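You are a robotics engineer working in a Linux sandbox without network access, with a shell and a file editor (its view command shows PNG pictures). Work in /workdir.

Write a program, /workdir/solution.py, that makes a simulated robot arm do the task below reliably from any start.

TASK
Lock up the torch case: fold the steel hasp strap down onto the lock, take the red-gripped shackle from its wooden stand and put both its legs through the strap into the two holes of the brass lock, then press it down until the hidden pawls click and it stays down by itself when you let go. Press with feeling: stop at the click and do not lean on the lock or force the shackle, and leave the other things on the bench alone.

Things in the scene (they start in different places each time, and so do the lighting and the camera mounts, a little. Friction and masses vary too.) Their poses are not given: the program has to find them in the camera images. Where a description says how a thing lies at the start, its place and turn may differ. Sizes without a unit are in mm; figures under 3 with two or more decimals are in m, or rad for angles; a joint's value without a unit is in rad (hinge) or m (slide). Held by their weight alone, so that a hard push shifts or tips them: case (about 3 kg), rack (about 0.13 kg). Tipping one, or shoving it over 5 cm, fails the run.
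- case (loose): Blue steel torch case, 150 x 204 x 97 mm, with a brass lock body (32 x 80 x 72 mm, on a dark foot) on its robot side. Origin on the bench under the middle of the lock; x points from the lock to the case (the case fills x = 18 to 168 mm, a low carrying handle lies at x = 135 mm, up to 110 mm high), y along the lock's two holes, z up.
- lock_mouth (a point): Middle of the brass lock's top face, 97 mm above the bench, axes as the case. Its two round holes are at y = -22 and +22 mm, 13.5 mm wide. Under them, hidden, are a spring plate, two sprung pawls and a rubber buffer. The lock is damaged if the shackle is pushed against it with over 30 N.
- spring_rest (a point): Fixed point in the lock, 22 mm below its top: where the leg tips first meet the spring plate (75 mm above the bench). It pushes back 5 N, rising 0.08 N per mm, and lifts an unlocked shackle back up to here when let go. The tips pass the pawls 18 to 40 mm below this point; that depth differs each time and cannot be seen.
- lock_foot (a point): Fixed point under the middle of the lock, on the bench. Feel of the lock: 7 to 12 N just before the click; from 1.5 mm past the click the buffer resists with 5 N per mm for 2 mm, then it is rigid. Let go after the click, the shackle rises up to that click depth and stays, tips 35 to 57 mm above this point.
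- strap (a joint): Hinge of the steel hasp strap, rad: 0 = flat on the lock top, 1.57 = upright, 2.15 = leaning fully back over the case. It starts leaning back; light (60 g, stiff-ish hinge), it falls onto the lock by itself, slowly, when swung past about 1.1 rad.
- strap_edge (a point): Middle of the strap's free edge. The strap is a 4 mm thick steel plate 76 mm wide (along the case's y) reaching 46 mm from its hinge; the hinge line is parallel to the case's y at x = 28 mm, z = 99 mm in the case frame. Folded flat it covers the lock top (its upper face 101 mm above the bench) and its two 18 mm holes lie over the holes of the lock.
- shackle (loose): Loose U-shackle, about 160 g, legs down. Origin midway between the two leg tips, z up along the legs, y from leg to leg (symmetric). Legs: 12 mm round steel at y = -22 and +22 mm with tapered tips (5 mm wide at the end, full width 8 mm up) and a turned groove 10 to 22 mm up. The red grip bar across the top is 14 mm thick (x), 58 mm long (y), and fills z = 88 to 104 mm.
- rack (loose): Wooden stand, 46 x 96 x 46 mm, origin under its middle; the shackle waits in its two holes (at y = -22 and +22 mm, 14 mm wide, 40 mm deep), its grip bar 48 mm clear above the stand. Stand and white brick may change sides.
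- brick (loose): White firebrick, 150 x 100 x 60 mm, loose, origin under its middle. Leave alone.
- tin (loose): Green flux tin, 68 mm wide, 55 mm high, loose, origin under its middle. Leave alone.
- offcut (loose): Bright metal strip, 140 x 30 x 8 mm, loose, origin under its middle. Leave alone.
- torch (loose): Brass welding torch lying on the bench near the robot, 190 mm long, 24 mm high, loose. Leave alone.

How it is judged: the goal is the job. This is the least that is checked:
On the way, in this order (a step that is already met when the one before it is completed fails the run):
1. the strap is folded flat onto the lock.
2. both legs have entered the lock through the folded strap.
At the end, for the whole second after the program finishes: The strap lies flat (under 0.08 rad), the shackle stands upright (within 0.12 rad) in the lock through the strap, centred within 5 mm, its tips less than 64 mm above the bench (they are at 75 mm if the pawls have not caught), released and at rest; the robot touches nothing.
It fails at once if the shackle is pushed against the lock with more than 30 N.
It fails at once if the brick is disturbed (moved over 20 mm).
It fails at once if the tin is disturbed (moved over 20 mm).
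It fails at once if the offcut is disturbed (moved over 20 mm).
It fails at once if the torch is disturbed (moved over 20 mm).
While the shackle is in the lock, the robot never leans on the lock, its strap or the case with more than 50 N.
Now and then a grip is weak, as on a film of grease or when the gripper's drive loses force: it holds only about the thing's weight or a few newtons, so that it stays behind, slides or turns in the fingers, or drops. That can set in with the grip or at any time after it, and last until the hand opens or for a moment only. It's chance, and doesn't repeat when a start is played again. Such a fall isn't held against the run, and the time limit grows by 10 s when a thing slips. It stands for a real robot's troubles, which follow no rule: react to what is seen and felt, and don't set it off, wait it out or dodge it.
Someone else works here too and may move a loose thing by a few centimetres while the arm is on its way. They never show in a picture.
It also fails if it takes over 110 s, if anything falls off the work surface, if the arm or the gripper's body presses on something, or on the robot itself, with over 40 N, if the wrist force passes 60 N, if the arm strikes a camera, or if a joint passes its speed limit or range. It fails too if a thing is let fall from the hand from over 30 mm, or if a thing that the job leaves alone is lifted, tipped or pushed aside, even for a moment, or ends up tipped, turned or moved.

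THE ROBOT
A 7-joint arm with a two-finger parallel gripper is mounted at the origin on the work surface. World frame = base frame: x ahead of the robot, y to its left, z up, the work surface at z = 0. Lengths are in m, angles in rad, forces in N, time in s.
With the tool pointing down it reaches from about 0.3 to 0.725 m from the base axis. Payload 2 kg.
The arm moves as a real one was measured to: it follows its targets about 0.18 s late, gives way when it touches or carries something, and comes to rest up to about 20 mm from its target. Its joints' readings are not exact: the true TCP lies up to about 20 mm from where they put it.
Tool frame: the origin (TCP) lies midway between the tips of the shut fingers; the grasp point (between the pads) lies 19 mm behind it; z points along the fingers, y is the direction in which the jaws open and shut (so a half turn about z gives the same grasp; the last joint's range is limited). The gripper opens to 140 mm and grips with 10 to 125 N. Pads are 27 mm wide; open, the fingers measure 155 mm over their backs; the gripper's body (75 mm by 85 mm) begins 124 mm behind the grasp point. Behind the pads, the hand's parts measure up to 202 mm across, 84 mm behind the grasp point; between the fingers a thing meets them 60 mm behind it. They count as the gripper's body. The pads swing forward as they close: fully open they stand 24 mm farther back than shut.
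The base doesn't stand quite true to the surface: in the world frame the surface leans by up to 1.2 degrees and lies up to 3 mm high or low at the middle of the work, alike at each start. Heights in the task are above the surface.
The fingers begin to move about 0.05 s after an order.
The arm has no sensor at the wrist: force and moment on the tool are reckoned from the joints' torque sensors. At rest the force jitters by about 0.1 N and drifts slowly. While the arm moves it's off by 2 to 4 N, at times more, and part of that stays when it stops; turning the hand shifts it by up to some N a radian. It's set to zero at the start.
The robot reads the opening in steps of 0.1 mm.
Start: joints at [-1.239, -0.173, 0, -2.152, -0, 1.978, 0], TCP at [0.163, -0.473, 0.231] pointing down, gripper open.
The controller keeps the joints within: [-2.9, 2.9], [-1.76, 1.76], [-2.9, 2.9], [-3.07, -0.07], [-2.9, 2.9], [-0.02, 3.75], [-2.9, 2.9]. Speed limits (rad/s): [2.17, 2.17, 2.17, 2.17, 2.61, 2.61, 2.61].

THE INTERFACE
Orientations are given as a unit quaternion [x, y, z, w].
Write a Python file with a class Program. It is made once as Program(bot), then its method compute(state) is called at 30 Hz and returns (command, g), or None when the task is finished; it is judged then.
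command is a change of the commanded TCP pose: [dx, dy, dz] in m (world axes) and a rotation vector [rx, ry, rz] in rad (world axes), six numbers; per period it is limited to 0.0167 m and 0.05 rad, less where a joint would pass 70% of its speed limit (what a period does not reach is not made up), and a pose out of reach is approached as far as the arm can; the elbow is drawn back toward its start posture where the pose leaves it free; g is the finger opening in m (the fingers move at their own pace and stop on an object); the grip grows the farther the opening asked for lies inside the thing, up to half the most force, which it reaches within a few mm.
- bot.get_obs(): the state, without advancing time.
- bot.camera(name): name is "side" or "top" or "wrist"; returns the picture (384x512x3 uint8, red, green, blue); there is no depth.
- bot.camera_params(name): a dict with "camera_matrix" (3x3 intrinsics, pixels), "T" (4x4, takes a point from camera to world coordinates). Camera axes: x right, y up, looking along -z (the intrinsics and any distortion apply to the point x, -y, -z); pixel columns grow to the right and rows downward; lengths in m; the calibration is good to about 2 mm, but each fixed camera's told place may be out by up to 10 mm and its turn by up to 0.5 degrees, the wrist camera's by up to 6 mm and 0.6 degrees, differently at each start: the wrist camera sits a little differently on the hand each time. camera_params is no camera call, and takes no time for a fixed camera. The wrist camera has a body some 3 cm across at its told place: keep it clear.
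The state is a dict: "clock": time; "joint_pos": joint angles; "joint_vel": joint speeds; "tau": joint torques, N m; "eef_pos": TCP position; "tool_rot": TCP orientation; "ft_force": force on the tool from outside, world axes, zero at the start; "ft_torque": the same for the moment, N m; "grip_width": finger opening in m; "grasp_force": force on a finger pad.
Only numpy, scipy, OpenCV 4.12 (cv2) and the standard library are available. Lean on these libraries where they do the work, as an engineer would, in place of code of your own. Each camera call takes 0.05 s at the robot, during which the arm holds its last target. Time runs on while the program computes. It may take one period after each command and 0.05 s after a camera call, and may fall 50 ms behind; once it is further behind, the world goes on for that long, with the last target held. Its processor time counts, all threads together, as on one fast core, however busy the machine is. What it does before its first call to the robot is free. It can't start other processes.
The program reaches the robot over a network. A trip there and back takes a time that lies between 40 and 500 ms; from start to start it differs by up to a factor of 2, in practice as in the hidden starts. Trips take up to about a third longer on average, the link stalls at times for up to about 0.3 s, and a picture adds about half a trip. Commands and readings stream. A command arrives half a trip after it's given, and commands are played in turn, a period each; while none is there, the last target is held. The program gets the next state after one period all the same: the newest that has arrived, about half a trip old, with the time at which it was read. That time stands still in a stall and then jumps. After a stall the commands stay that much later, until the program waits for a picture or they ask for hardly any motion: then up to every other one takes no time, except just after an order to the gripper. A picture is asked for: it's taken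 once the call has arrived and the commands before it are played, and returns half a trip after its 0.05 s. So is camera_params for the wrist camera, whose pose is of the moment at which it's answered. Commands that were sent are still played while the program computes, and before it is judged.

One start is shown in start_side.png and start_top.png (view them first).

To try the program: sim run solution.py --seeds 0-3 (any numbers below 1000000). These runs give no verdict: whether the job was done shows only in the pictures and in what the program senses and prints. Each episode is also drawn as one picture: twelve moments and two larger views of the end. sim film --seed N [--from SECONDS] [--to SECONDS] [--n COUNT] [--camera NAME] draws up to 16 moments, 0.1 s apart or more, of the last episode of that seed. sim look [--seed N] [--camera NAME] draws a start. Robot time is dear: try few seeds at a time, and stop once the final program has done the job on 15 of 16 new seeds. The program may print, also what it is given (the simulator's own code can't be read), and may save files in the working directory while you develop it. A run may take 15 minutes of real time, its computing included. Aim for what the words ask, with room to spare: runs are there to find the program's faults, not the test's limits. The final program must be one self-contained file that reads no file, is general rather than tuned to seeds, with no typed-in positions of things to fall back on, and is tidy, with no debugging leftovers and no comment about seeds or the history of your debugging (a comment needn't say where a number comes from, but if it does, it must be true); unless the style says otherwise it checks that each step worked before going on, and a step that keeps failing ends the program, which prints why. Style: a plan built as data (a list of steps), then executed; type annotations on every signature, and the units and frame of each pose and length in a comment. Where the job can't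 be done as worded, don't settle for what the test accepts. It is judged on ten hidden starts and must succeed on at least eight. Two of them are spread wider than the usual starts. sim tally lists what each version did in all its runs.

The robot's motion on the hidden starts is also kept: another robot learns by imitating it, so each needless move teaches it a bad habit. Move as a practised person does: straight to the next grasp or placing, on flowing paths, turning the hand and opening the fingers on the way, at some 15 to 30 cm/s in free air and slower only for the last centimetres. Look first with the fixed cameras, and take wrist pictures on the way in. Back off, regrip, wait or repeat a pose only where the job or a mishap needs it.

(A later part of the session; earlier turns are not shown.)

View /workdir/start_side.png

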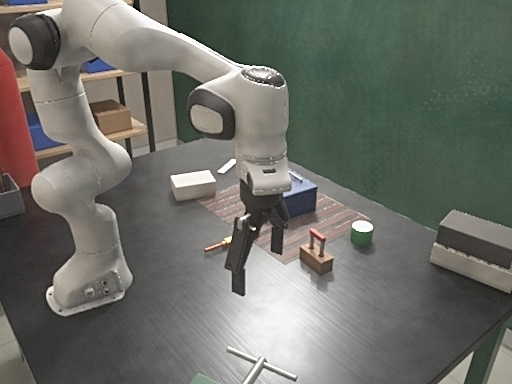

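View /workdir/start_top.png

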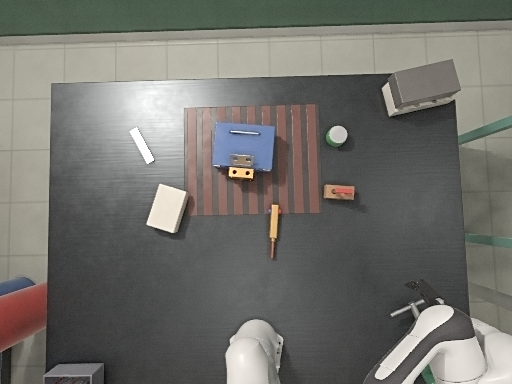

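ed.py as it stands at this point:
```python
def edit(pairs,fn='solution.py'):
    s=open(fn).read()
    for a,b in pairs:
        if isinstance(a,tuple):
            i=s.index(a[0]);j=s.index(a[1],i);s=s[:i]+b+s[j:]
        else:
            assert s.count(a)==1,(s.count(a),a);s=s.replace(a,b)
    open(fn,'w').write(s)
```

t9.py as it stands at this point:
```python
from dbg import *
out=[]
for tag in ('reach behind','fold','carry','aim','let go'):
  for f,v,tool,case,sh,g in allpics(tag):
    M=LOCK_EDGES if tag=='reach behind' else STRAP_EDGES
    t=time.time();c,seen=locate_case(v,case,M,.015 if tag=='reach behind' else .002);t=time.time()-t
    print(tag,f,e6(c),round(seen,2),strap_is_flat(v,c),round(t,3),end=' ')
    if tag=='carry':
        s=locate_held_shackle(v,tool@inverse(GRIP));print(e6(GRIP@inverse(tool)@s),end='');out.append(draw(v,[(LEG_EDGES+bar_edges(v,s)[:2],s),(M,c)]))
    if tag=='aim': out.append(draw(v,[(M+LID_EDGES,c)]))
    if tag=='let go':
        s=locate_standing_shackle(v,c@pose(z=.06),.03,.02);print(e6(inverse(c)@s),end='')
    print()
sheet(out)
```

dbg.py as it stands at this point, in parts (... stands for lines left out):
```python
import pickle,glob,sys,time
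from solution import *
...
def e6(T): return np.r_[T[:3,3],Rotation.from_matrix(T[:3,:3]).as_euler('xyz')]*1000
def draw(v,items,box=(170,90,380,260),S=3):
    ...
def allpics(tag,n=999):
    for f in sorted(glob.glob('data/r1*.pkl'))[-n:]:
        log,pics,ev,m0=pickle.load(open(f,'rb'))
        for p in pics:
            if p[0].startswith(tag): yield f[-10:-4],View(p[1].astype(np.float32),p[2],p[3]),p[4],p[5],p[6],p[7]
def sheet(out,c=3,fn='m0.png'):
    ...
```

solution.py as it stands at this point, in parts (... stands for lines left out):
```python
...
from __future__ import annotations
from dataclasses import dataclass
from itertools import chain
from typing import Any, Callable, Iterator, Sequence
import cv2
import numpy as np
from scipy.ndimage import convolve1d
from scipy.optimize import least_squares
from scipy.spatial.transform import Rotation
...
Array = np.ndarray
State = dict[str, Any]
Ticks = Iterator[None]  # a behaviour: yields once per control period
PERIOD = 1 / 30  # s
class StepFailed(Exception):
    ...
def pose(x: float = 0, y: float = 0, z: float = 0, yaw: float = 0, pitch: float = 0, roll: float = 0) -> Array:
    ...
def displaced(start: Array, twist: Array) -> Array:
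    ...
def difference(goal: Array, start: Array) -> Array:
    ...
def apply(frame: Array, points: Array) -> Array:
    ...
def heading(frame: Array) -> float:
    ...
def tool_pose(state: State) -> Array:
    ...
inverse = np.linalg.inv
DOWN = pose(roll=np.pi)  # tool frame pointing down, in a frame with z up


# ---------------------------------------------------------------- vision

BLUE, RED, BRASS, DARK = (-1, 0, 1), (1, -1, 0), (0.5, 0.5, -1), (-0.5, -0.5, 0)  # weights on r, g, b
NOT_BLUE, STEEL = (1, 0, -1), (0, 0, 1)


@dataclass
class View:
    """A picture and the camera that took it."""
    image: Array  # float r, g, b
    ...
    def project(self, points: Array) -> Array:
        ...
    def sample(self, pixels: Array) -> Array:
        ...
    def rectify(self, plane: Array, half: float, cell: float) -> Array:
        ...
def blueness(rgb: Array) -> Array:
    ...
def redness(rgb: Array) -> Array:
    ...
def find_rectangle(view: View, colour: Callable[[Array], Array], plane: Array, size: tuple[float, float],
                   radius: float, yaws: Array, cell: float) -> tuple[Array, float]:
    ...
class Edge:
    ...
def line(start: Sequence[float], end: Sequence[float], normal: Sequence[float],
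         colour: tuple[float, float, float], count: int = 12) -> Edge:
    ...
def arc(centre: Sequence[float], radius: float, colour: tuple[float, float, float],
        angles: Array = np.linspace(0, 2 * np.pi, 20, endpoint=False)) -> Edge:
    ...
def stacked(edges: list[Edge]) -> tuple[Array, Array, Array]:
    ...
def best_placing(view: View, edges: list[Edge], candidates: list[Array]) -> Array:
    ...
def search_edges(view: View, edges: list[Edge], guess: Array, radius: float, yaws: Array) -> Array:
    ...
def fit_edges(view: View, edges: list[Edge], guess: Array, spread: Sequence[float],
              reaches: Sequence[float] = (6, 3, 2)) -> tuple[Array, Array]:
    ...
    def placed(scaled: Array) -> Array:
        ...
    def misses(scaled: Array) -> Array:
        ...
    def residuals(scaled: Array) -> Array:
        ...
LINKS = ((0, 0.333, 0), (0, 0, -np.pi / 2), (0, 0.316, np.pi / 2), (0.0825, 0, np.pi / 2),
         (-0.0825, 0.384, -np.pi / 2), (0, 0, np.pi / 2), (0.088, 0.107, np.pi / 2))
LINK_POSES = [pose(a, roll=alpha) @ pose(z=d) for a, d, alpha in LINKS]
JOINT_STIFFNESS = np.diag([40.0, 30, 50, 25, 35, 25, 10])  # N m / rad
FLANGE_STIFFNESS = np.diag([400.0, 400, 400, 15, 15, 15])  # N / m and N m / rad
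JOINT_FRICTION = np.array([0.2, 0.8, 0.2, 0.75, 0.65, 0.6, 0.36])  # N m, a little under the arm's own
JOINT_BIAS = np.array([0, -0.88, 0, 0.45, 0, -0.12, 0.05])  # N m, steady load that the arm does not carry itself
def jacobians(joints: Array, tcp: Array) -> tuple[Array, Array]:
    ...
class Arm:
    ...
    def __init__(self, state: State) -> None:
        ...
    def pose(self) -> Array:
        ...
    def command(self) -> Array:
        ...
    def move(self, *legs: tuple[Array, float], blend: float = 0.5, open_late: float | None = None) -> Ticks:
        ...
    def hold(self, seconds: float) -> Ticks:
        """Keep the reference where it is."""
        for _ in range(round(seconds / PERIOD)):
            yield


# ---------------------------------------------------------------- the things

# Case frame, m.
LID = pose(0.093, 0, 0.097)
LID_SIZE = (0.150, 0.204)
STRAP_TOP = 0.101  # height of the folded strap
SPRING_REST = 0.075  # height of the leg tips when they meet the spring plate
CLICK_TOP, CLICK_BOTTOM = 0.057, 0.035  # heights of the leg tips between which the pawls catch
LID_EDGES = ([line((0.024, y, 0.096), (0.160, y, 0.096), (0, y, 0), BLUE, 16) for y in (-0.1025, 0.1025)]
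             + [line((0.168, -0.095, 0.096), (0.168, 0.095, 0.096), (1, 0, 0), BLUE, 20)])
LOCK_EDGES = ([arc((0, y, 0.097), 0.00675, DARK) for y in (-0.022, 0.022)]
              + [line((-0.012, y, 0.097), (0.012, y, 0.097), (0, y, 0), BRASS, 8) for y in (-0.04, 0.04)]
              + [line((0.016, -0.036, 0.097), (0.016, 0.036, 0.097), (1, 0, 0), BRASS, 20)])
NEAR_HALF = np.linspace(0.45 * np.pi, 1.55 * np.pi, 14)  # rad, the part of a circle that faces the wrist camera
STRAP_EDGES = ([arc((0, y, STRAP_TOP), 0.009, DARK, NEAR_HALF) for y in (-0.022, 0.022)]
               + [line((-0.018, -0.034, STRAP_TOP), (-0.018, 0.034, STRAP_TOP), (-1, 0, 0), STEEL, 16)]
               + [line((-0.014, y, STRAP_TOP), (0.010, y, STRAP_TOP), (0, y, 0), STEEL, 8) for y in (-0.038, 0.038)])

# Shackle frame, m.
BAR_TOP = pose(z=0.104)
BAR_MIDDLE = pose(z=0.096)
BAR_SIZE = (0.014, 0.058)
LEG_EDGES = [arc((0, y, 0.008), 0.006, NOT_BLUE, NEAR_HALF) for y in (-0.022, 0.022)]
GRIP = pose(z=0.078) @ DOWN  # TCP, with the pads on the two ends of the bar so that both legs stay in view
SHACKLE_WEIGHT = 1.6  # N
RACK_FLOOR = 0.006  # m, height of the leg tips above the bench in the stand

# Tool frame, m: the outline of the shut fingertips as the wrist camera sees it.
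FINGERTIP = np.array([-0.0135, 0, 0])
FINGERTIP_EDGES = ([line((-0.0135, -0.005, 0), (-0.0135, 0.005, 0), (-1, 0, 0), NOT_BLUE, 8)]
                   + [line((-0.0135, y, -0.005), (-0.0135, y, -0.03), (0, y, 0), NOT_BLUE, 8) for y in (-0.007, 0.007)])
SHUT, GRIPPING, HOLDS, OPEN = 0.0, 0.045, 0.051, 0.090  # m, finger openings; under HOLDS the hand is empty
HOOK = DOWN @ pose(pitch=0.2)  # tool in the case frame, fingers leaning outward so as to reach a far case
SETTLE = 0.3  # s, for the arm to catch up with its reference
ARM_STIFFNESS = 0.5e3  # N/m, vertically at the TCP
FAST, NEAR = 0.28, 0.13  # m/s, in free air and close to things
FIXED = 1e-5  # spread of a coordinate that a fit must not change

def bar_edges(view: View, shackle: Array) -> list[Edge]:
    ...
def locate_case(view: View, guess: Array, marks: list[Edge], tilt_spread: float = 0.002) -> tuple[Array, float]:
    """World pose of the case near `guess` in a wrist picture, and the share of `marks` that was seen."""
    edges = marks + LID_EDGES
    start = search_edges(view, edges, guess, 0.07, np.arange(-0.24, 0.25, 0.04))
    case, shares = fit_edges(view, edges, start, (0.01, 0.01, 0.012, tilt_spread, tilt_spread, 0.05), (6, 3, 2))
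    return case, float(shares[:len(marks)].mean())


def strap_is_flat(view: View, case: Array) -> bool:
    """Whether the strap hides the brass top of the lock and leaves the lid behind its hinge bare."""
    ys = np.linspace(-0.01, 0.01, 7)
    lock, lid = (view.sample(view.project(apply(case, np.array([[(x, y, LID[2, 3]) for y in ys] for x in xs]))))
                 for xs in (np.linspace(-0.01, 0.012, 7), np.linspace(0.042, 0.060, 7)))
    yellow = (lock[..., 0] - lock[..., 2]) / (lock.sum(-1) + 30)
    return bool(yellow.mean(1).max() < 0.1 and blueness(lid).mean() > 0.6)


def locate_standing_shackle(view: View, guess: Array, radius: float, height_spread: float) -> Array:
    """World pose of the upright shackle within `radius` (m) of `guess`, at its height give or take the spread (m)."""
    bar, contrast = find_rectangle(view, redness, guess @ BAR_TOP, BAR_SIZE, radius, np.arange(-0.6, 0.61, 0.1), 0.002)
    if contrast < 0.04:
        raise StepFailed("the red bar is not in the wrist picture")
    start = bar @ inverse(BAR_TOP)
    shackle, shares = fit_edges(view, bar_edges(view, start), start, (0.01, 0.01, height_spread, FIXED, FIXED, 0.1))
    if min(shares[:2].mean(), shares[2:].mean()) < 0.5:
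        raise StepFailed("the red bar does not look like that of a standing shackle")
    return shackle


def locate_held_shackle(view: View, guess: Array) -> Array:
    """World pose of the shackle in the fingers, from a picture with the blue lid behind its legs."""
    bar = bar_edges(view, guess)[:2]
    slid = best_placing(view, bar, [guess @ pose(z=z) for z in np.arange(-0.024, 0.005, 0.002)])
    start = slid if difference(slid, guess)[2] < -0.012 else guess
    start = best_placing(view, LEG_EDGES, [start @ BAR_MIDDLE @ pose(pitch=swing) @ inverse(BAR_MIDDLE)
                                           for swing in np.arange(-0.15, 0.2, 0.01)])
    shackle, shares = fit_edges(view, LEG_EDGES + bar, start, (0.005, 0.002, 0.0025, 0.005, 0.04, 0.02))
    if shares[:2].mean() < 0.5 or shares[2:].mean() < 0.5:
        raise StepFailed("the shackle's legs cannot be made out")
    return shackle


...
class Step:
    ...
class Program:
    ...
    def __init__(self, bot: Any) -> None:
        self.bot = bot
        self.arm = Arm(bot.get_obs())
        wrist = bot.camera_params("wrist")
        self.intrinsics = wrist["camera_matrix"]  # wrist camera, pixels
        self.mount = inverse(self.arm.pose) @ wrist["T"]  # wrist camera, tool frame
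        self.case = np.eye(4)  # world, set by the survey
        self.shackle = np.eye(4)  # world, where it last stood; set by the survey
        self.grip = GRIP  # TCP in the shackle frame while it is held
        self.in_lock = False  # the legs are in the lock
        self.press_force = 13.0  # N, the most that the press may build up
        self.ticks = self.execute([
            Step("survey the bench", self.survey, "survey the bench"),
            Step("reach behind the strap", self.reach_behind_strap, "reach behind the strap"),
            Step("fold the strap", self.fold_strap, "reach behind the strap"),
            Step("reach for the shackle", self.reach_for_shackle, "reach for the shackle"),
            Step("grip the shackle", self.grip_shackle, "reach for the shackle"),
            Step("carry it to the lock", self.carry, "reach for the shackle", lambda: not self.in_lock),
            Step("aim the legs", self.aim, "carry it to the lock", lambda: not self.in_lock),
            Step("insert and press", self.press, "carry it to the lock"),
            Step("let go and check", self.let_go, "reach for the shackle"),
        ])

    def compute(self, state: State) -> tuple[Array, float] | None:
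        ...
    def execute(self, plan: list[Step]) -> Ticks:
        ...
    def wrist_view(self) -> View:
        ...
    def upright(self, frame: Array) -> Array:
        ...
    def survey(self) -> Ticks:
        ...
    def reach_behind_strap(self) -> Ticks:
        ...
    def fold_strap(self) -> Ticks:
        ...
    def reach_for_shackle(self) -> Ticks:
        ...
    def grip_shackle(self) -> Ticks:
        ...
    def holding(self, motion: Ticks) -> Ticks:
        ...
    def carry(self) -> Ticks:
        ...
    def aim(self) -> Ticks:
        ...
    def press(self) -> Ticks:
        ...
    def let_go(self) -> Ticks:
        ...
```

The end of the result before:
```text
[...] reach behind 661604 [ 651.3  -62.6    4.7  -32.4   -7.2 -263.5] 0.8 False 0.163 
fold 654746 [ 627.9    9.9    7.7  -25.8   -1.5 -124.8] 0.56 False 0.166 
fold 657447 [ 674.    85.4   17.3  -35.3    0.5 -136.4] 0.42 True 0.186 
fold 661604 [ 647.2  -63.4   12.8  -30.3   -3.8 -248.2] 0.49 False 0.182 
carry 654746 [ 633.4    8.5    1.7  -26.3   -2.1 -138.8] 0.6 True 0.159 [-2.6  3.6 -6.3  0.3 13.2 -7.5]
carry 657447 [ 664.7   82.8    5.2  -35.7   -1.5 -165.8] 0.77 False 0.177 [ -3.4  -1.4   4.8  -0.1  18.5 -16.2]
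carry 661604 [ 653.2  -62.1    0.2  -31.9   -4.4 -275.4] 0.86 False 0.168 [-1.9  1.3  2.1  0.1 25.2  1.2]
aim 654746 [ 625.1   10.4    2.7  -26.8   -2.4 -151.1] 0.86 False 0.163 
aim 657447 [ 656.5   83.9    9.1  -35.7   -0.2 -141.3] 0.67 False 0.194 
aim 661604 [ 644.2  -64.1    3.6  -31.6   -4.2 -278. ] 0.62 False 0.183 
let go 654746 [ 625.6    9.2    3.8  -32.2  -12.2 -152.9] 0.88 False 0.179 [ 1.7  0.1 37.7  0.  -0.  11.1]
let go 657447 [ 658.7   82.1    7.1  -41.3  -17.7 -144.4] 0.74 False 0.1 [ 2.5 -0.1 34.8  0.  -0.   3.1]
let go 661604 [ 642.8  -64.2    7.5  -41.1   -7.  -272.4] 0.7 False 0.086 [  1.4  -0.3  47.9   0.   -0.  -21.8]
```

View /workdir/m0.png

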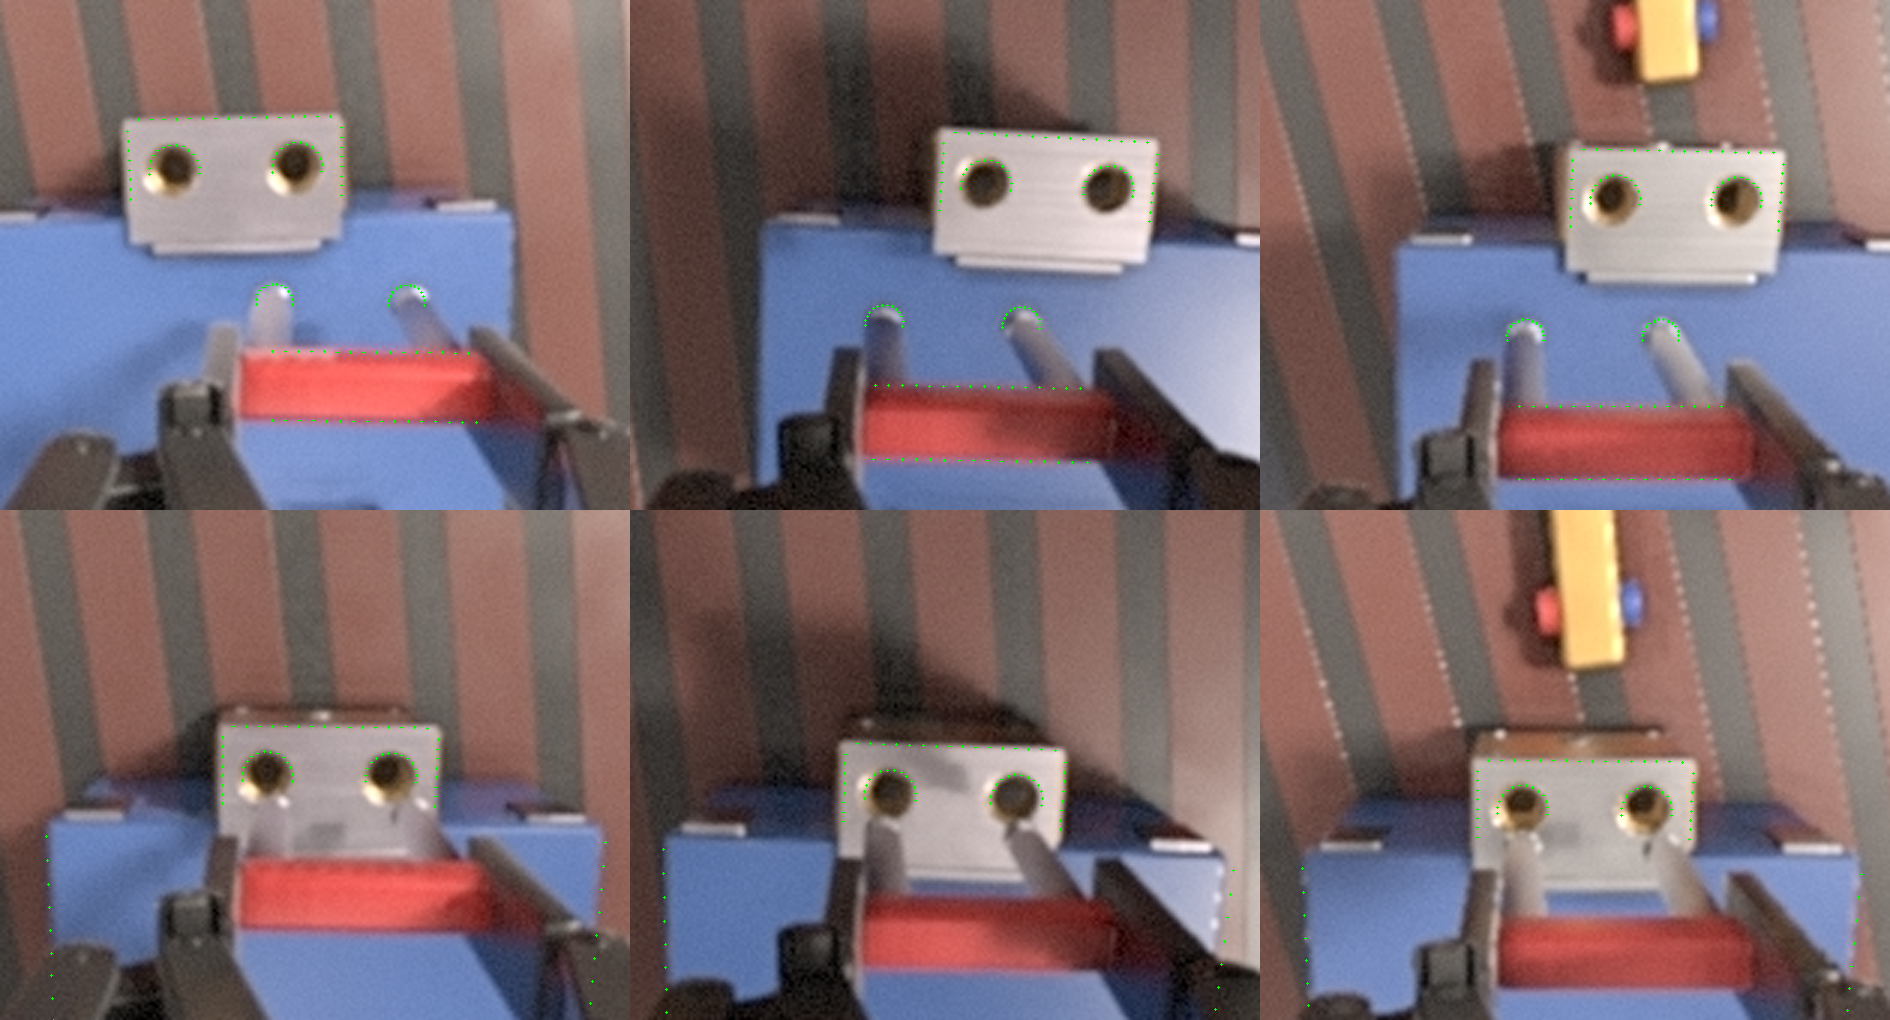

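```bash
cd /workdir; python3 - <<'E'
from ed import edit
edit([
('np.arange(-0.24, 0.25, 0.04)','np.arange(-0.2, 0.21, 0.05)'),
('0.009, DARK, NEAR_HALF','0.009, NOT_STEEL, NEAR_HALF'),
('NOT_BLUE, STEEL = (1, 0, -1), (0, 0, 1)','NOT_BLUE, STEEL, NOT_STEEL = (1, 0, -1), (0, 0, 1), (0, 0, -1)'),
('STEEL, 8) for y in (-0.038, 0.038)','STEEL, 8) for y in (-0.0388, 0.0388)'),
(('    bar = bar_edges(view, guess)[:2]','    if shares[:2].mean() < 0.5 or'),'''    sides = bar_edges(view, guess)[:2]
    start = best_placing(view, sides, [guess @ pose(x) for x in np.arange(-0.012, 0.0081, 0.001)])
    start = best_placing(view, LEG_EDGES, [start @ BAR_MIDDLE @ pose(pitch=swing) @ inverse(BAR_MIDDLE)
                                           for swing in np.arange(-0.15, 0.2, 0.01)])
    shackle, shares = fit_edges(view, LEG_EDGES + sides[1:], start, (0.005, 0.002, 0.004, 0.005, 0.04, 0.02))
'''),
])
E
python3 t9.py | grep -E 'carry|aim'; cat solution.py dev_tail.py > dev.py; sim run dev.py --seeds 6-13 | grep -v drawn; python3 rep.py 8
```

View /workdir/m0.png

```text
carry 654746 [ 633.2    8.1    2.2  -26.    -1.9 -134.5] 0.91 True 0.06 [ -4.6   2.9   4.5   0.7  -2.9 -11.6]
carry 657447 [ 664.4   82.4    5.5  -35.7   -1.8 -163.7] 0.96 False 0.062 [ -3.5  -1.3   5.5  -0.   18.2 -16.3]
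carry 661604 [ 653.2  -62.4    0.2  -31.9   -4.6 -273.3] 0.9 False 0.057 [-2.6  1.   5.3  0.4 17.4 -3.3]
aim 654746 [ 625.    10.1    2.7  -26.8   -2.6 -150.8] 0.9 False 0.069 
aim 657447 [ 656.4   83.3    9.1  -35.7   -0.3 -140.6] 0.91 False 0.067 
aim 661604 [ 644.1  -64.4    3.7  -31.5   -4.2 -276.7] 0.89 False 0.067 
seed 6: ran (26.4 s, 0.28 s of it while the program computed)
  peaks (forces smoothed over 0.04 s; joint_speed as a share of its limit): {'wrist_N': 12.43, 'joint_speed': 0.41}
  printed:
    24.8 s: the case is locked.
    /workdir/data/r1799217917562.pkl
seed 7: ran (9.52 s, 0.22 s of it while the program computed)
  peaks (forces smoothed over 0.04 s; joint_speed as a share of its limit): {'wrist_N': 1.9, 'joint_speed': 0.3}
  printed:
    4.9 s: 'reach behind the strap' failed: the fingertips cannot be made out against the lid
    6.5 s: 'reach behind the strap' failed: the fingertips cannot be made out against the lid
    8.0 s: 'reach behind the strap' failed: the fingertips cannot be made out against the lid
    Giving up: 'reach behind the strap' failed 3 times.
    /workdir/data/r1799217881810.pkl
seed 8: ran (22.09 s, 0.24 s of it while the program computed)
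  peaks (forces smoothed over 0.04 s; joint_speed as a share of its limit): {'wrist_N': 2.41, 'joint_speed': 0.4}; upsets: ['case was moved 16 mm at 3.3 s']
  printed:
    8.6 s: 'fold the strap' failed: the strap does not lie flat
    14.6 s: 'fold the strap' failed: the strap does not lie flat
    20.5 s: 'fold the strap' failed: the strap does not lie flat
    Giving up: 'fold the strap' failed 3 times.
    /workdir/data/r1799217911202.pkl
seed 9: ran (9.57 s, 0.27 s of it while the program computed)
  peaks (forces smoothed over 0.04 s; joint_speed as a share of its limit): {'wrist_N': 1.81, 'joint_speed': 0.23}; upsets: ['case was moved 22 mm at 3.6 s']
  printed:
    4.7 s: 'reach behind the strap' failed: the fingertips cannot be made out against the lid
    6.4 s: 'reach behind the strap' failed: the fingertips cannot be made out against the lid
    8.0 s: 'reach behind the strap' failed: the fingertips cannot be made out against the lid
    Giving up: 'reach behind the strap' failed 3 times.
    /workdir/data/r1799217885187.pkl
seed 10: ran (24.46 s, 0.34 s of it while the program computed)
  peaks (forces smoothed over 0.04 s; joint_speed as a share of its limit): {'wrist_N': 12.37, 'joint_speed': 0.42}
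  printed:
    22.9 s: the case is locked.
    /workdir/data/r1799217934015.pkl
seed 11: ran (24.98 s, 0.16 s of it while the program computed)
  peaks (forces smoothed over 0.04 s; joint_speed as a share of its limit): {'wrist_N': 12.66, 'joint_speed': 0.4}
  printed:
    23.4 s: the case is locked.
    /workdir/data/r1799217940828.pkl
seed 12: ran (23.57 s, 0.28 s of it while the program computed)
  peaks (forces smoothed over 0.04 s; joint_speed as a share of its limit): {'wrist_N': 14.11, 'joint_speed': 0.41}
  printed:
    22.0 s: the case is locked.
    /workdir/data/r1799217960577.pkl
seed 13: ran (25.7 s, 0.2 s of it while the program computed)
  peaks (forces smoothed over 0.04 s; joint_speed as a share of its limit): {'wrist_N': 10.36, 'joint_speed': 0.42}; upsets: ['case was moved 32 mm at 3.4 s']
  printed:
    4.9 s: 'reach behind the strap' failed: the fingertips cannot be made out against the lid
    24.1 s: the case is locked.
    /workdir/data/r1799217970640.pkl
8 run
data/r1799217881810.pkl [0.7]
  missing 'reach behind the strap'
data/r1799217885187.pkl [0.9]
  missing 'reach behind the strap'
data/r1799217911202.pkl [0.6, 4.2, 10.2, 16.2]
  missing 'reach for the shackle'
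data/r1799217917562.pkl [0.9, 5.0, 7.8, 10.5, 12.4, 15.3, 17.4, 22.3, 24.8]
  mount [-3.5  2.2] top err [ 7.9 -9.1  7.1] bar err [10.7 -4.7 10.4]
  case [515.   60.1   9.9 -27.6  -5.2 -89.7] vs P1 [ 1.  -3.1  2.7 -0.4 -0.7 -9.4] inhand [  1.5   1.2   0.7  -0.2 -42.7   5.2]
  tip@103 [ -0.6  -0.8 101.4  -0.8   2.    2.5] @82 [-0.7  0.1 80.7 -1.7 -0.4  3.4] spring z 79.6 end z 43.5 F 13.6 Fmax 16.4
  final [ 1.3 -0.1 42.2  0.  -0.  13.1]
data/r1799217934015.pkl [0.7, 4.8, 7.5, 10.3, 12.1, 15.4, 17.1, 20.7, 22.9]
  mount [-4.1 -4.4] top err [ 12.5 -14.7   0.5] bar err [ -0.7 -20.3   5.6]
  case [ 623.6   29.9    2.8  -31.2   -8.  -221.6] vs P1 [-1.3 -2.4  2.3  0.2 -0.1  0.7] inhand [  2.3  -0.7   2.   -0.1 -28.    1. ]
  tip@103 [  1.4  -0.9 103.   -2.    2.3  -3.5] @82 [-0.4  1.6 81.6 -2.  -2.1 -1.7] spring z 74.3 end z 51.1 F 11.0 Fmax 15.9
  final [ 1.3  0.1 53.1  0.  -0.  -7.5]
data/r1799217940828.pkl [0.8, 4.3, 7.0, 10.3, 12.3, 15.7, 17.5, 21.1, 23.4]
  mount [-5.8  2. ] top err [ 18.6 -18.    3.8] bar err [30.2 -0.3  3.6]
  case [ 483.  -136.9    4.5  -28.4   -0.5   88.1] vs P1 [  0.1   2.3   0.7  -0.   -0.5 -13.7] inhand [ -8.4   4.1   1.4   0.5  17.6 -11.6]
  tip@103 [ -2.6  -2.4 102.2  -3.8   5.1   4. ] @82 [-1.2  1.  81.8  2.3  0.8 -5.4] spring z 78.6 end z 55.9 F 10.7 Fmax 15.5
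  final [ 2.  -0.2 51.4  0.  -0.   4.1]
data/r1799217960577.pkl [0.7, 4.4, 7.0, 9.3, 11.2, 13.9, 15.7, 19.7, 22.0]
  mount [-1.8 -1.3] top err [  4.9 -14.6   8. ] bar err [  8.2 -26.6   7. ]
  case [ 519.5  -20.7   11.6  -27.8   -3.9 -258.2] vs P1 [ 0.7 -3.7  3.5 -0.6 -0.3 -8.6] inhand [ -5.6  -1.    7.2   0.4  18.2 -30.6]
  tip@103 [ -0.6  -2.  102.9  -1.7   3.9   1.9] @82 [-1.8  1.  81.4  1.2  2.5  0.8] spring z 74.9 end z 39.7 F 13.4 Fmax 18.8
  final [ 1.6  0.2 34.6  0.  -0.  17.6]
data/r1799217970640.pkl [0.8, 6.5, 9.2, 11.5, 13.4, 16.1, 17.9, 21.8, 24.1]
  mount [-2.7  3.3] top err [-17.1 -38.5   6.5] bar err [ -2.7 -24.6  11. ]
  case [ 616.    -5.4    9.4  -43.6    8.9 -167.8] vs P1 [  1.2  -4.2   2.7   0.6  -0.8 -15.1] inhand [-5.4  2.   2.6 -0.1 25.4 -0.2]
  tip@103 [  1.1  -1.8 103.   -1.4   3.1   0.5] @82 [ 0.   1.9 81.6 -2.6 -1.8  5. ] spring z 73.7 end z 53.9 F 8.5 Fmax 12.9
  final [ 1.7 -1.  48.2  0.  -0.   8. ]
```

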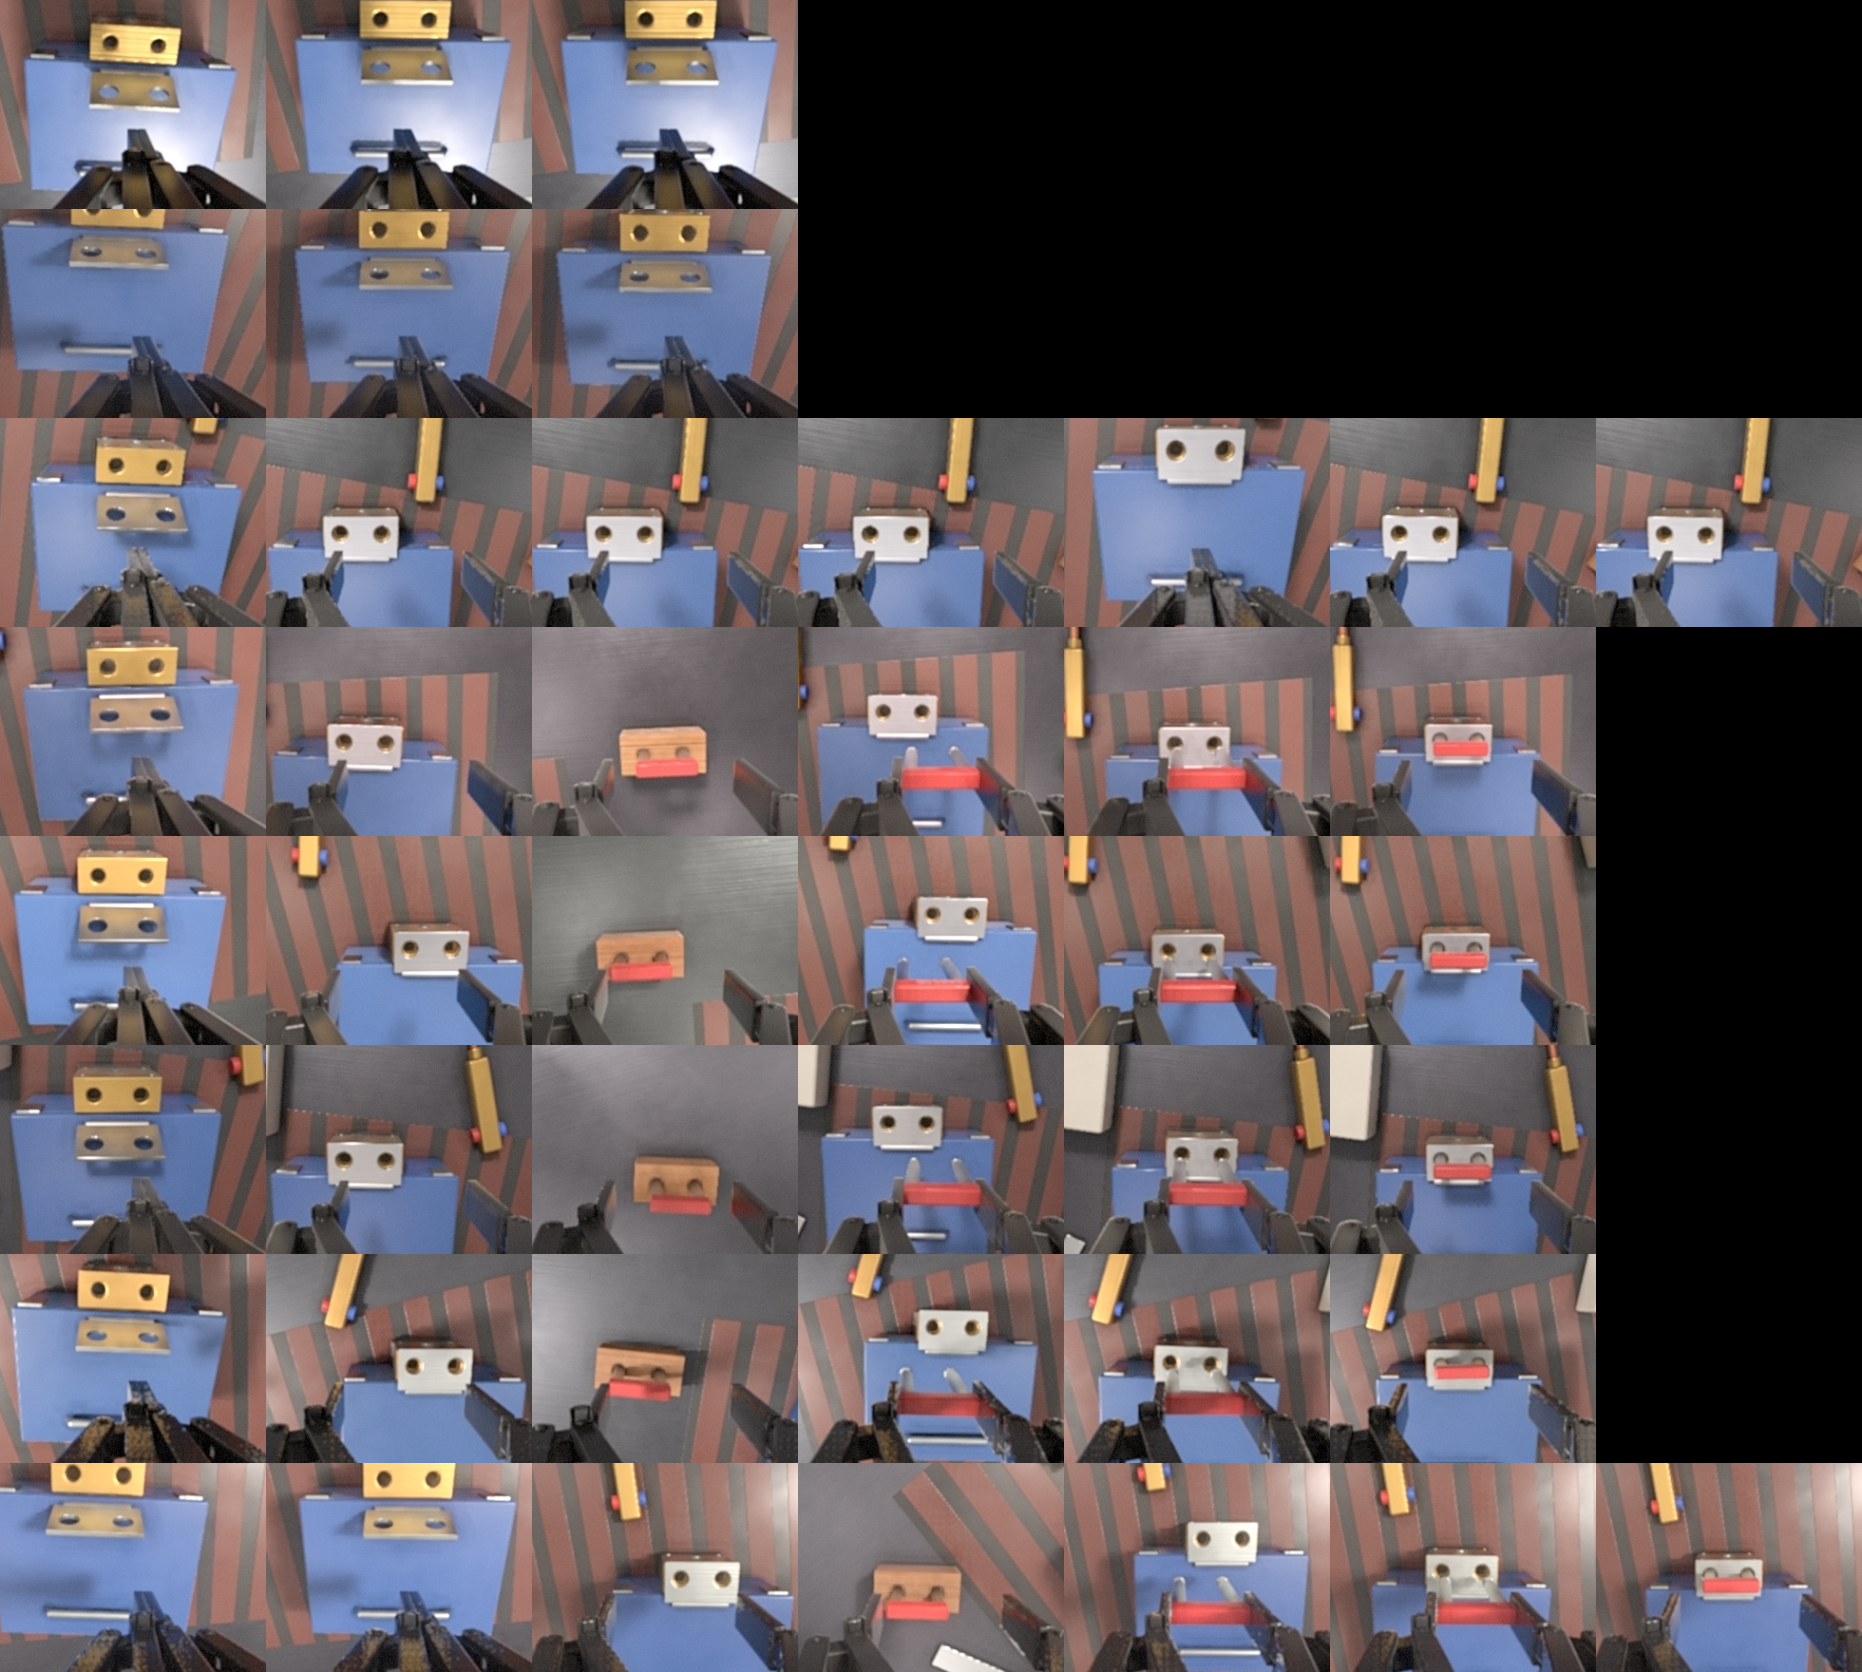

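```bash
cd /workdir; python3 - <<'E'
from ed import edit
edit([
(('FINGERTIP_EDGES =','SHUT, GRIP'),'''FINGERTIP_EDGES = ([line((-0.0135, -0.005, 0), (-0.0135, 0.005, 0), (-1, 0, 0), NOT_STEEL, 8)]
                   + [line((-0.0135, y, -0.004), (-0.0135, y, -0.022), (0, y, 0), NOT_STEEL, 8) for y in (-0.007, 0.007)])
'''),
(('def strap_is_flat','def locate_standing'),'''def brass_is_covered(view: View, case: Array) -> bool:
    """Whether the strap hides the brass between the lock's holes, for the world pose `case`."""
    patch = np.array([[(x, y, LID[2, 3]) for y in np.linspace(-0.01, 0.01, 7)] for x in np.linspace(-0.01, 0.012, 7)])
    rgb = view.sample(view.project(apply(case, patch)))
    return bool(((rgb[..., 0] - rgb[..., 2]) / (rgb.sum(-1) + 30)).mean(1).max() < 0.1)


def locate_fingers(view: View, guess: Array) -> Array | None:
    """World pose of the TCP from a picture with the shut fingertips before the lid, if they can be made out."""
    shifts = np.arange(-0.012, 0.0121, 0.0015)  # m, tool frame
    start = best_placing(view, FINGERTIP_EDGES, [displaced(guess, np.r_[guess[:3, :2] @ (x, y), 0, 0, 0])
                                                 for x in shifts for y in shifts])
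    fingers, shares = fit_edges(view, FINGERTIP_EDGES, start, (0.003, 0.003) + (FIXED,) * 4, (2, 2))
    return fingers if shares[0] > 0.6 and shares[1:].mean() > 0.5 else None


'''),
])
E
cat > t10.py <<'E'
from dbg import *
out=[]
for f,v,tool,case,sh,g in allpics('reach behind'):
    t=locate_fingers(v,tool);print(f,None if t is None else e6(inverse(tool)@t)[:2])
    out.append(draw(v,[(FINGERTIP_EDGES,tool if t is None else t)],(245,175,325,245),3))
sheet(out,7)
for f,v,tool,case,sh,g in allpics('fold'):
    c,seen=locate_case(v,case,STRAP_EDGES);print(f,round(seen,2),brass_is_covered(v,c),e6(inverse(case)@c))
img=np.full((900,1500,3),255,np.uint8);k=0
for f in sorted(glob.glob('data/r1*.pkl')):
    log,pics,ev,m0=pickle.load(open(f,'rb'));E={e[0]:e for e in ev}
    if 'aim the legs' not in E: continue
    c=E['aim the legs'][2];g=E['aim the legs'][4]
    L=[l for l in log if l[3]=='insert and press'];L+=[l for l in log if l[3]=='let go and check'][:20]
    z=np.array([e6(inverse(c)@tool_pose(l[0])@inverse(g))[2] for l in L]);F=np.array([l[0]['ft_force'][2] for l in L]);F-=F[0]
    o=np.array([k%3*500,k//3*300]);k+=1
    for y in (0,5,10,15): cv2.line(img,o+[0,250-y*13],o+[490,250-y*13],(200,200,200))
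    for x in (101,75,57,35): cv2.line(img,o+[(125-x)*5,20],o+[(125-x)*5,280],(200,200,200))
    P=(o+np.c_[(125-z)*5,250-F*13]).astype(np.int32);cv2.polylines(img,[P],False,(255,0,0))
    for p in P[::3]: cv2.circle(img,p,2,(0,0,0),-1)
    cv2.circle(img,P[-21],5,(0,0,255),2);cv2.putText(img,f[-10:-4],o+[5,20],0,.6,(0,0,0))
cv2.imwrite('m1.png',img)
E
python3 t10.py
```

View /workdir/m0.png

View /workdir/m1.png

```text
618990 [-0.2  0.7]
618990 [-0.3  0. ]
618990 [-0.2  0.5]
654746 [-3.3 -0.8]
657447 [2.6 0. ]
661604 [ 5.8 -0.7]
881810 [3.4 1.5]
881810 [3.3 1.6]
881810 [3.3 1.6]
885187 [ 1.5 -2.3]
885187 [ 1.5 -2.3]
885187 [ 1.8 -2.4]
911202 [4.8 1.7]
911202 [ 0.7 -0.4]
911202 [ 0.  -0.5]
917562 [ 4.2 -1.7]
934015 [4.4 4.7]
940828 [ 6.9 -1.8]
960577 [1.2 0.2]
970640 [ 2.5 -3.7]
970640 [ 2.3 -3.5]
654746 0.62 True [13.1 -0.4  6.2  0.3 -0.2 17.1]
657447 0.53 True [ 15.7   6.1  13.3   0.1   0.3 -10.9]
661604 0.56 True [16.   0.3  6.4  0.2 -0.1 10.9]
911202 1.0 True [ 1.2  5.5  1.2 -0.6 -0.4 -7.1]
911202 1.0 True [ 1.1  0.2  1.2 -0.1 -0.3 -6.9]
911202 1.0 True [ 1.3  1.5  1.2  0.1 -0.4 -8. ]
911202 1.0 True [  0.7   1.2   0.9  -0.1  -0.1 -18.6]
911202 1.0 True [  0.3  -1.6   0.5  -0.2  -0.1 -20.6]
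911202 0.97 True [  1.   -1.8   0.7   0.   -0.2 -18.7]
911202 1.0 True [  0.8   1.7  -0.6   0.2  -0.1 -15.8]
911202 1.0 True [  0.6  -1.    0.5   0.1  -0.1 -17.4]
911202 1.0 True [  0.7  -0.7   0.6   0.1  -0.1 -16.8]
917562 0.97 True [  2.2   3.3  -0.8  -0.   -0.6 -23.3]
934015 0.87 True [-0.5 -3.  -0.7  0.1 -1.   3. ]
940828 1.0 True [  0.4   6.5   1.2  -0.1  -0.4 -13.9]
960577 0.79 True [ -1.   -4.9   2.8  -0.7   0.7 -12.7]
970640 0.94 True [  1.8  -5.8   2.6   0.1   0.2 -18.2]
```

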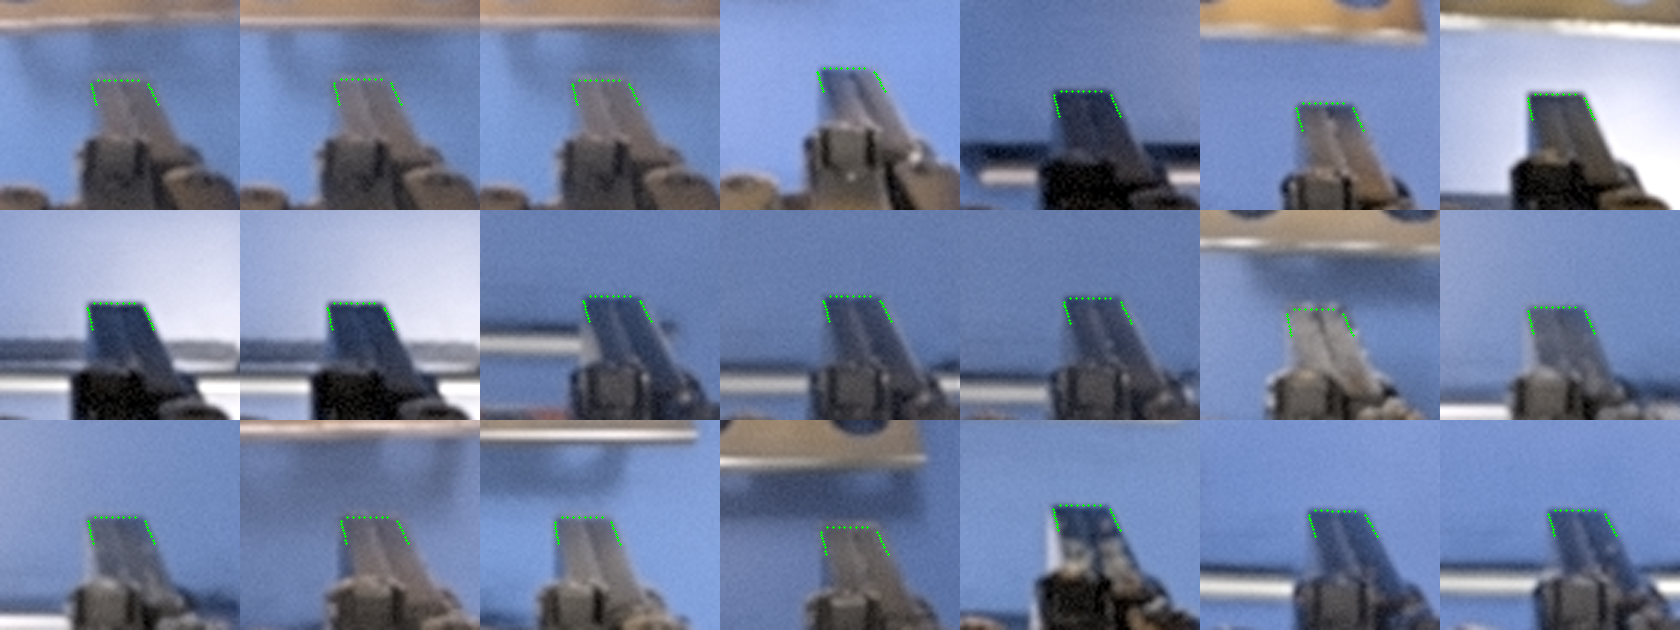

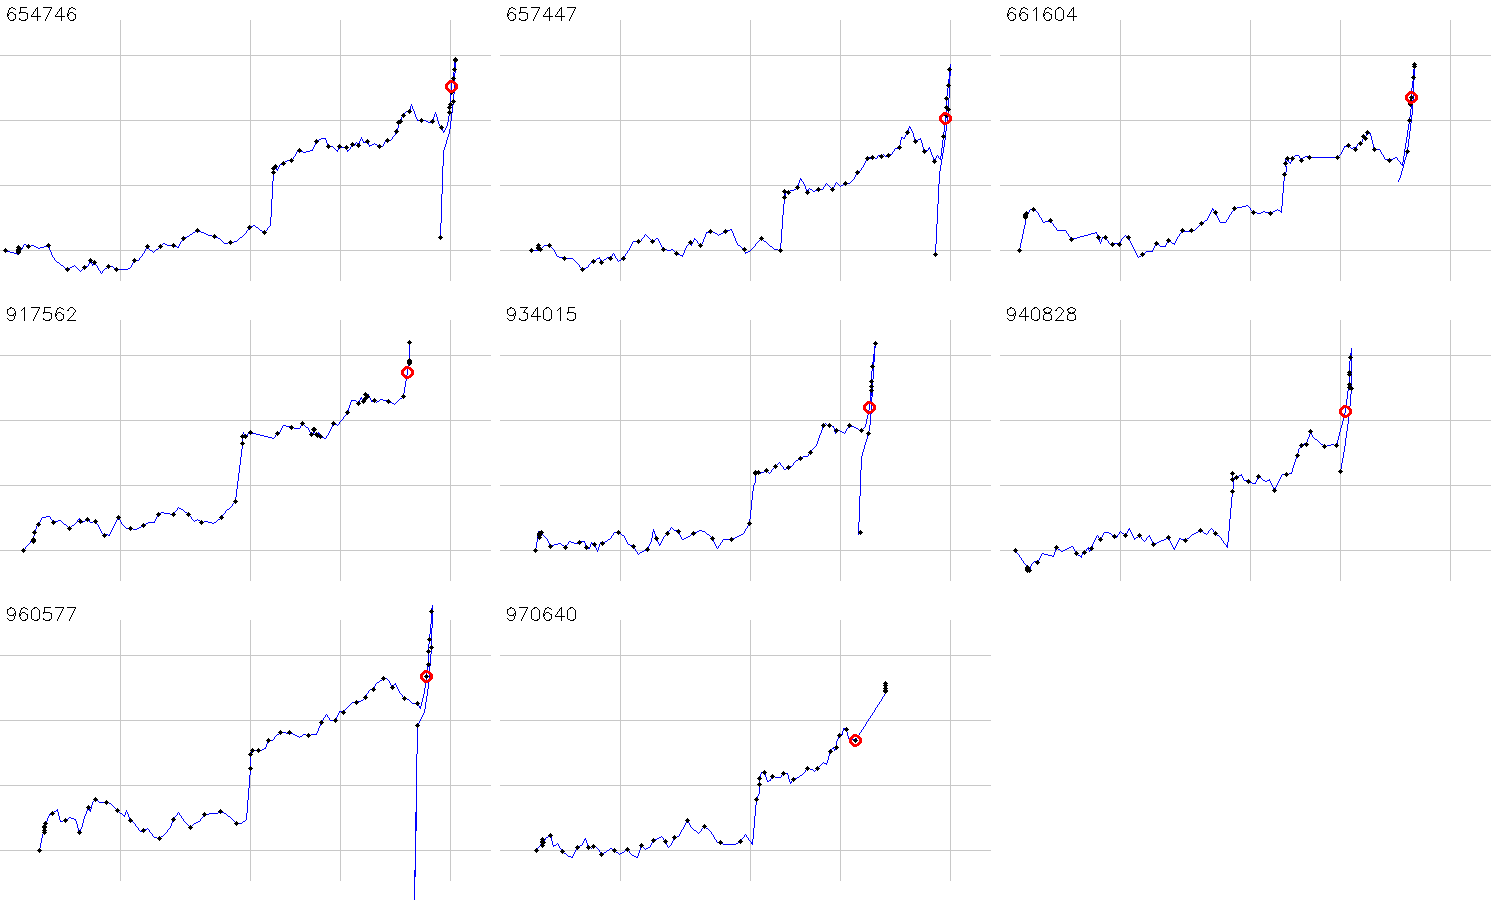

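```bash
cd /workdir; cat > t11.py <<'E'
from dbg import *
for n,a,b in (('970640',55,30),('960577',8,30)):
    log,pics,ev,m0=pickle.load(open(glob.glob(f'data/r*{n}.pkl')[0],'rb'))
    i=[l[3] for l in log].index('let go and check');print(n)
    for st,ref,cmd,tag in log[i-a:i+b:2]: print(round(st['clock'],2),tag[:6],round(st['eef_pos'][2]*1e3,1),round(ref[2,3]*1e3,1),round(cmd[2,3]*1e3,1),st['ft_force'],round(st['grip_width'],4))
E
python3 t11.py
```

```text
970640
19.97 insert 167.6 147.8 150.3 [2.3 1.3 0.8] 0.0552
20.02 insert 165.7 145.8 148.3 [ 2.6  1.6 -0. ] 0.0552
20.1 insert 162.5 143.8 146.3 [ 2.9  1.  -0.1] 0.0552
20.16 insert 160.5 141.8 144.3 [2.7 0.6 0.6] 0.0552
20.23 insert 158.4 139.8 142.3 [ 1.1 -0.1  3.3] 0.0552
20.31 insert 157.9 137.8 140.3 [1.4 0.5 4.4] 0.0552
20.35 insert 157.9 135.8 138.3 [1.5 0.6 4.4] 0.0552
20.41 insert 157.9 133.8 136.3 [1.6 0.5 4.9] 0.0552
20.49 insert 157.4 131.8 134.3 [1.6 0.2 5.4] 0.0552
20.57 insert 156.3 130.3 132.8 [1.9 0.3 4.7] 0.0552
20.63 insert 155.2 129.2 131.8 [1.1 0.1 5.1] 0.0552
20.71 insert 153.6 127.6 130.2 [ 1.5 -0.6  5. ] 0.0552
20.77 insert 152.3 126.3 128.9 [ 1.9 -1.2  5.3] 0.0552
20.82 insert 151.1 125.1 127.7 [ 1.6 -0.7  4.8] 0.0552
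20.9 insert 149.0 123.1 125.7 [ 1.6 -0.4  5.3] 0.0552
20.97 insert 147.3 121.3 123.9 [ 1.7 -0.2  5.6] 0.0552
21.02 insert 146.1 120.1 122.7 [ 1.2 -0.2  5.7] 0.0552
21.09 insert 144.4 118.4 121.0 [ 1.1 -0.3  6. ] 0.0552
21.18 insert 143.1 117.1 119.7 [0.8 0.3 7.3] 0.0552
21.23 insert 142.5 116.5 119.1 [0.5 0.6 7.3] 0.0552
21.28 insert 142.1 116.1 118.6 [0.8 0.9 8. ] 0.0552
21.37 insert 141.3 115.3 117.8 [0.8 1.3 8.3] 0.0552
21.43 insert 140.5 114.5 117.0 [0.5 1.3 8.7] 0.0552
21.5 insert 138.8 113.0 115.6 [1.6 0.7 7.9] 0.0552
21.51 insert 138.6 112.6 115.2 [1.5 1.1 7.9] 0.0552
21.51 insert 138.6 112.6 115.2 [1.5 1.1 7.9] 0.0552
21.51 insert 138.6 112.6 115.2 [1.5 1.1 7.9] 0.0552
21.51 insert 138.6 112.6 115.2 [1.5 1.1 7.9] 0.0552
21.84 let go 132.7 132.7 137.1 [-0.6  0.9 11.6] 0.0552
21.89 let go 132.7 132.7 138.0 [-0.5  0.8 11.7] 0.0552
21.97 let go 132.7 132.7 138.5 [-0.6  0.8 11.7] 0.0552
22.04 let go 132.7 132.7 137.0 [-0.5  0.9 11.7] 0.0552
22.09 let go 132.7 132.7 136.3 [-0.6  1.  11.7] 0.0552
22.18 let go 132.7 132.7 135.9 [-0.4  0.9 11.8] 0.0552
22.23 let go 132.7 132.7 135.8 [-0.4  0.9 11.9] 0.0552
22.3 let go 132.7 133.1 136.3 [-0.6  0.9 12. ] 0.0552
22.37 let go 132.7 134.8 139.1 [-0.6  1.  12.1] 0.0552
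22.43 let go 132.7 139.1 144.5 [-0.4  1.  12.2] 0.0552
22.49 let go 132.9 146.6 152.5 [-0.5  0.3  9.6] 0.0552
22.56 let go 134.3 157.0 163.2 [-1.9  0.3  5.7] 0.0552
22.62 let go 135.6 169.4 175.8 [-2.2 -0.2  2.6] 0.0552
22.68 let go 134.9 182.6 189.0 [ 2.8 -0.5 -0.3] 0.0672
22.75 let go 134.8 195.3 201.7 [2.7 0.3 0.9] 0.0838
960577
19.47 insert 127.4 101.4 103.7 [-2.1  2.4  8. ] 0.0551
19.53 insert 125.6 99.6 102.0 [-3.4  2.2  7.5] 0.0551
19.6 insert 123.8 97.9 100.3 [-3.5  3.   7.2] 0.0551
19.66 insert 122.4 96.4 98.8 [-3.2  1.8  8. ] 0.0551
19.71 let go 121.7 121.7 113.4 [-3.6  2.2 10.7] 0.0551
19.8 let go 121.7 121.7 126.7 [-3.6  2.1 10.2] 0.0551
19.86 let go 121.7 121.7 127.4 [-3.8  2.2 10.8] 0.0551
19.92 let go 121.6 121.7 126.9 [-4.   2.2 11.5] 0.0551
19.98 let go 121.5 121.7 126.1 [-4.5  2.3 12.1] 0.0551
20.07 let go 121.1 121.7 126.2 [-5.1  2.4 13.7] 0.0551
20.13 let go 120.9 121.7 126.4 [-5.2  2.5 14.7] 0.0551
20.18 let go 121.1 121.8 126.6 [-4.8  2.3 11.5] 0.0551
20.24 let go 122.4 122.7 127.0 [-4.2  2.8  6.5] 0.0551
20.33 let go 124.5 125.6 129.2 [ -0.6   1.6 -10.5] 0.0574
20.39 let go 123.8 131.5 136.5 [-0.1  1.4  0.3] 0.0712
20.47 let go 123.8 140.5 146.5 [-0.3  1.2  0.4] 0.0887
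20.53 let go 123.8 152.1 158.6 [-0.1  1.6 -0.1] 0.09
20.6 let go 123.8 165.1 171.8 [-0.2  2.  -0.2] 0.09
20.67 let go 123.8 178.4 185.3 [-0.2  2.  -0. ] 0.09
```

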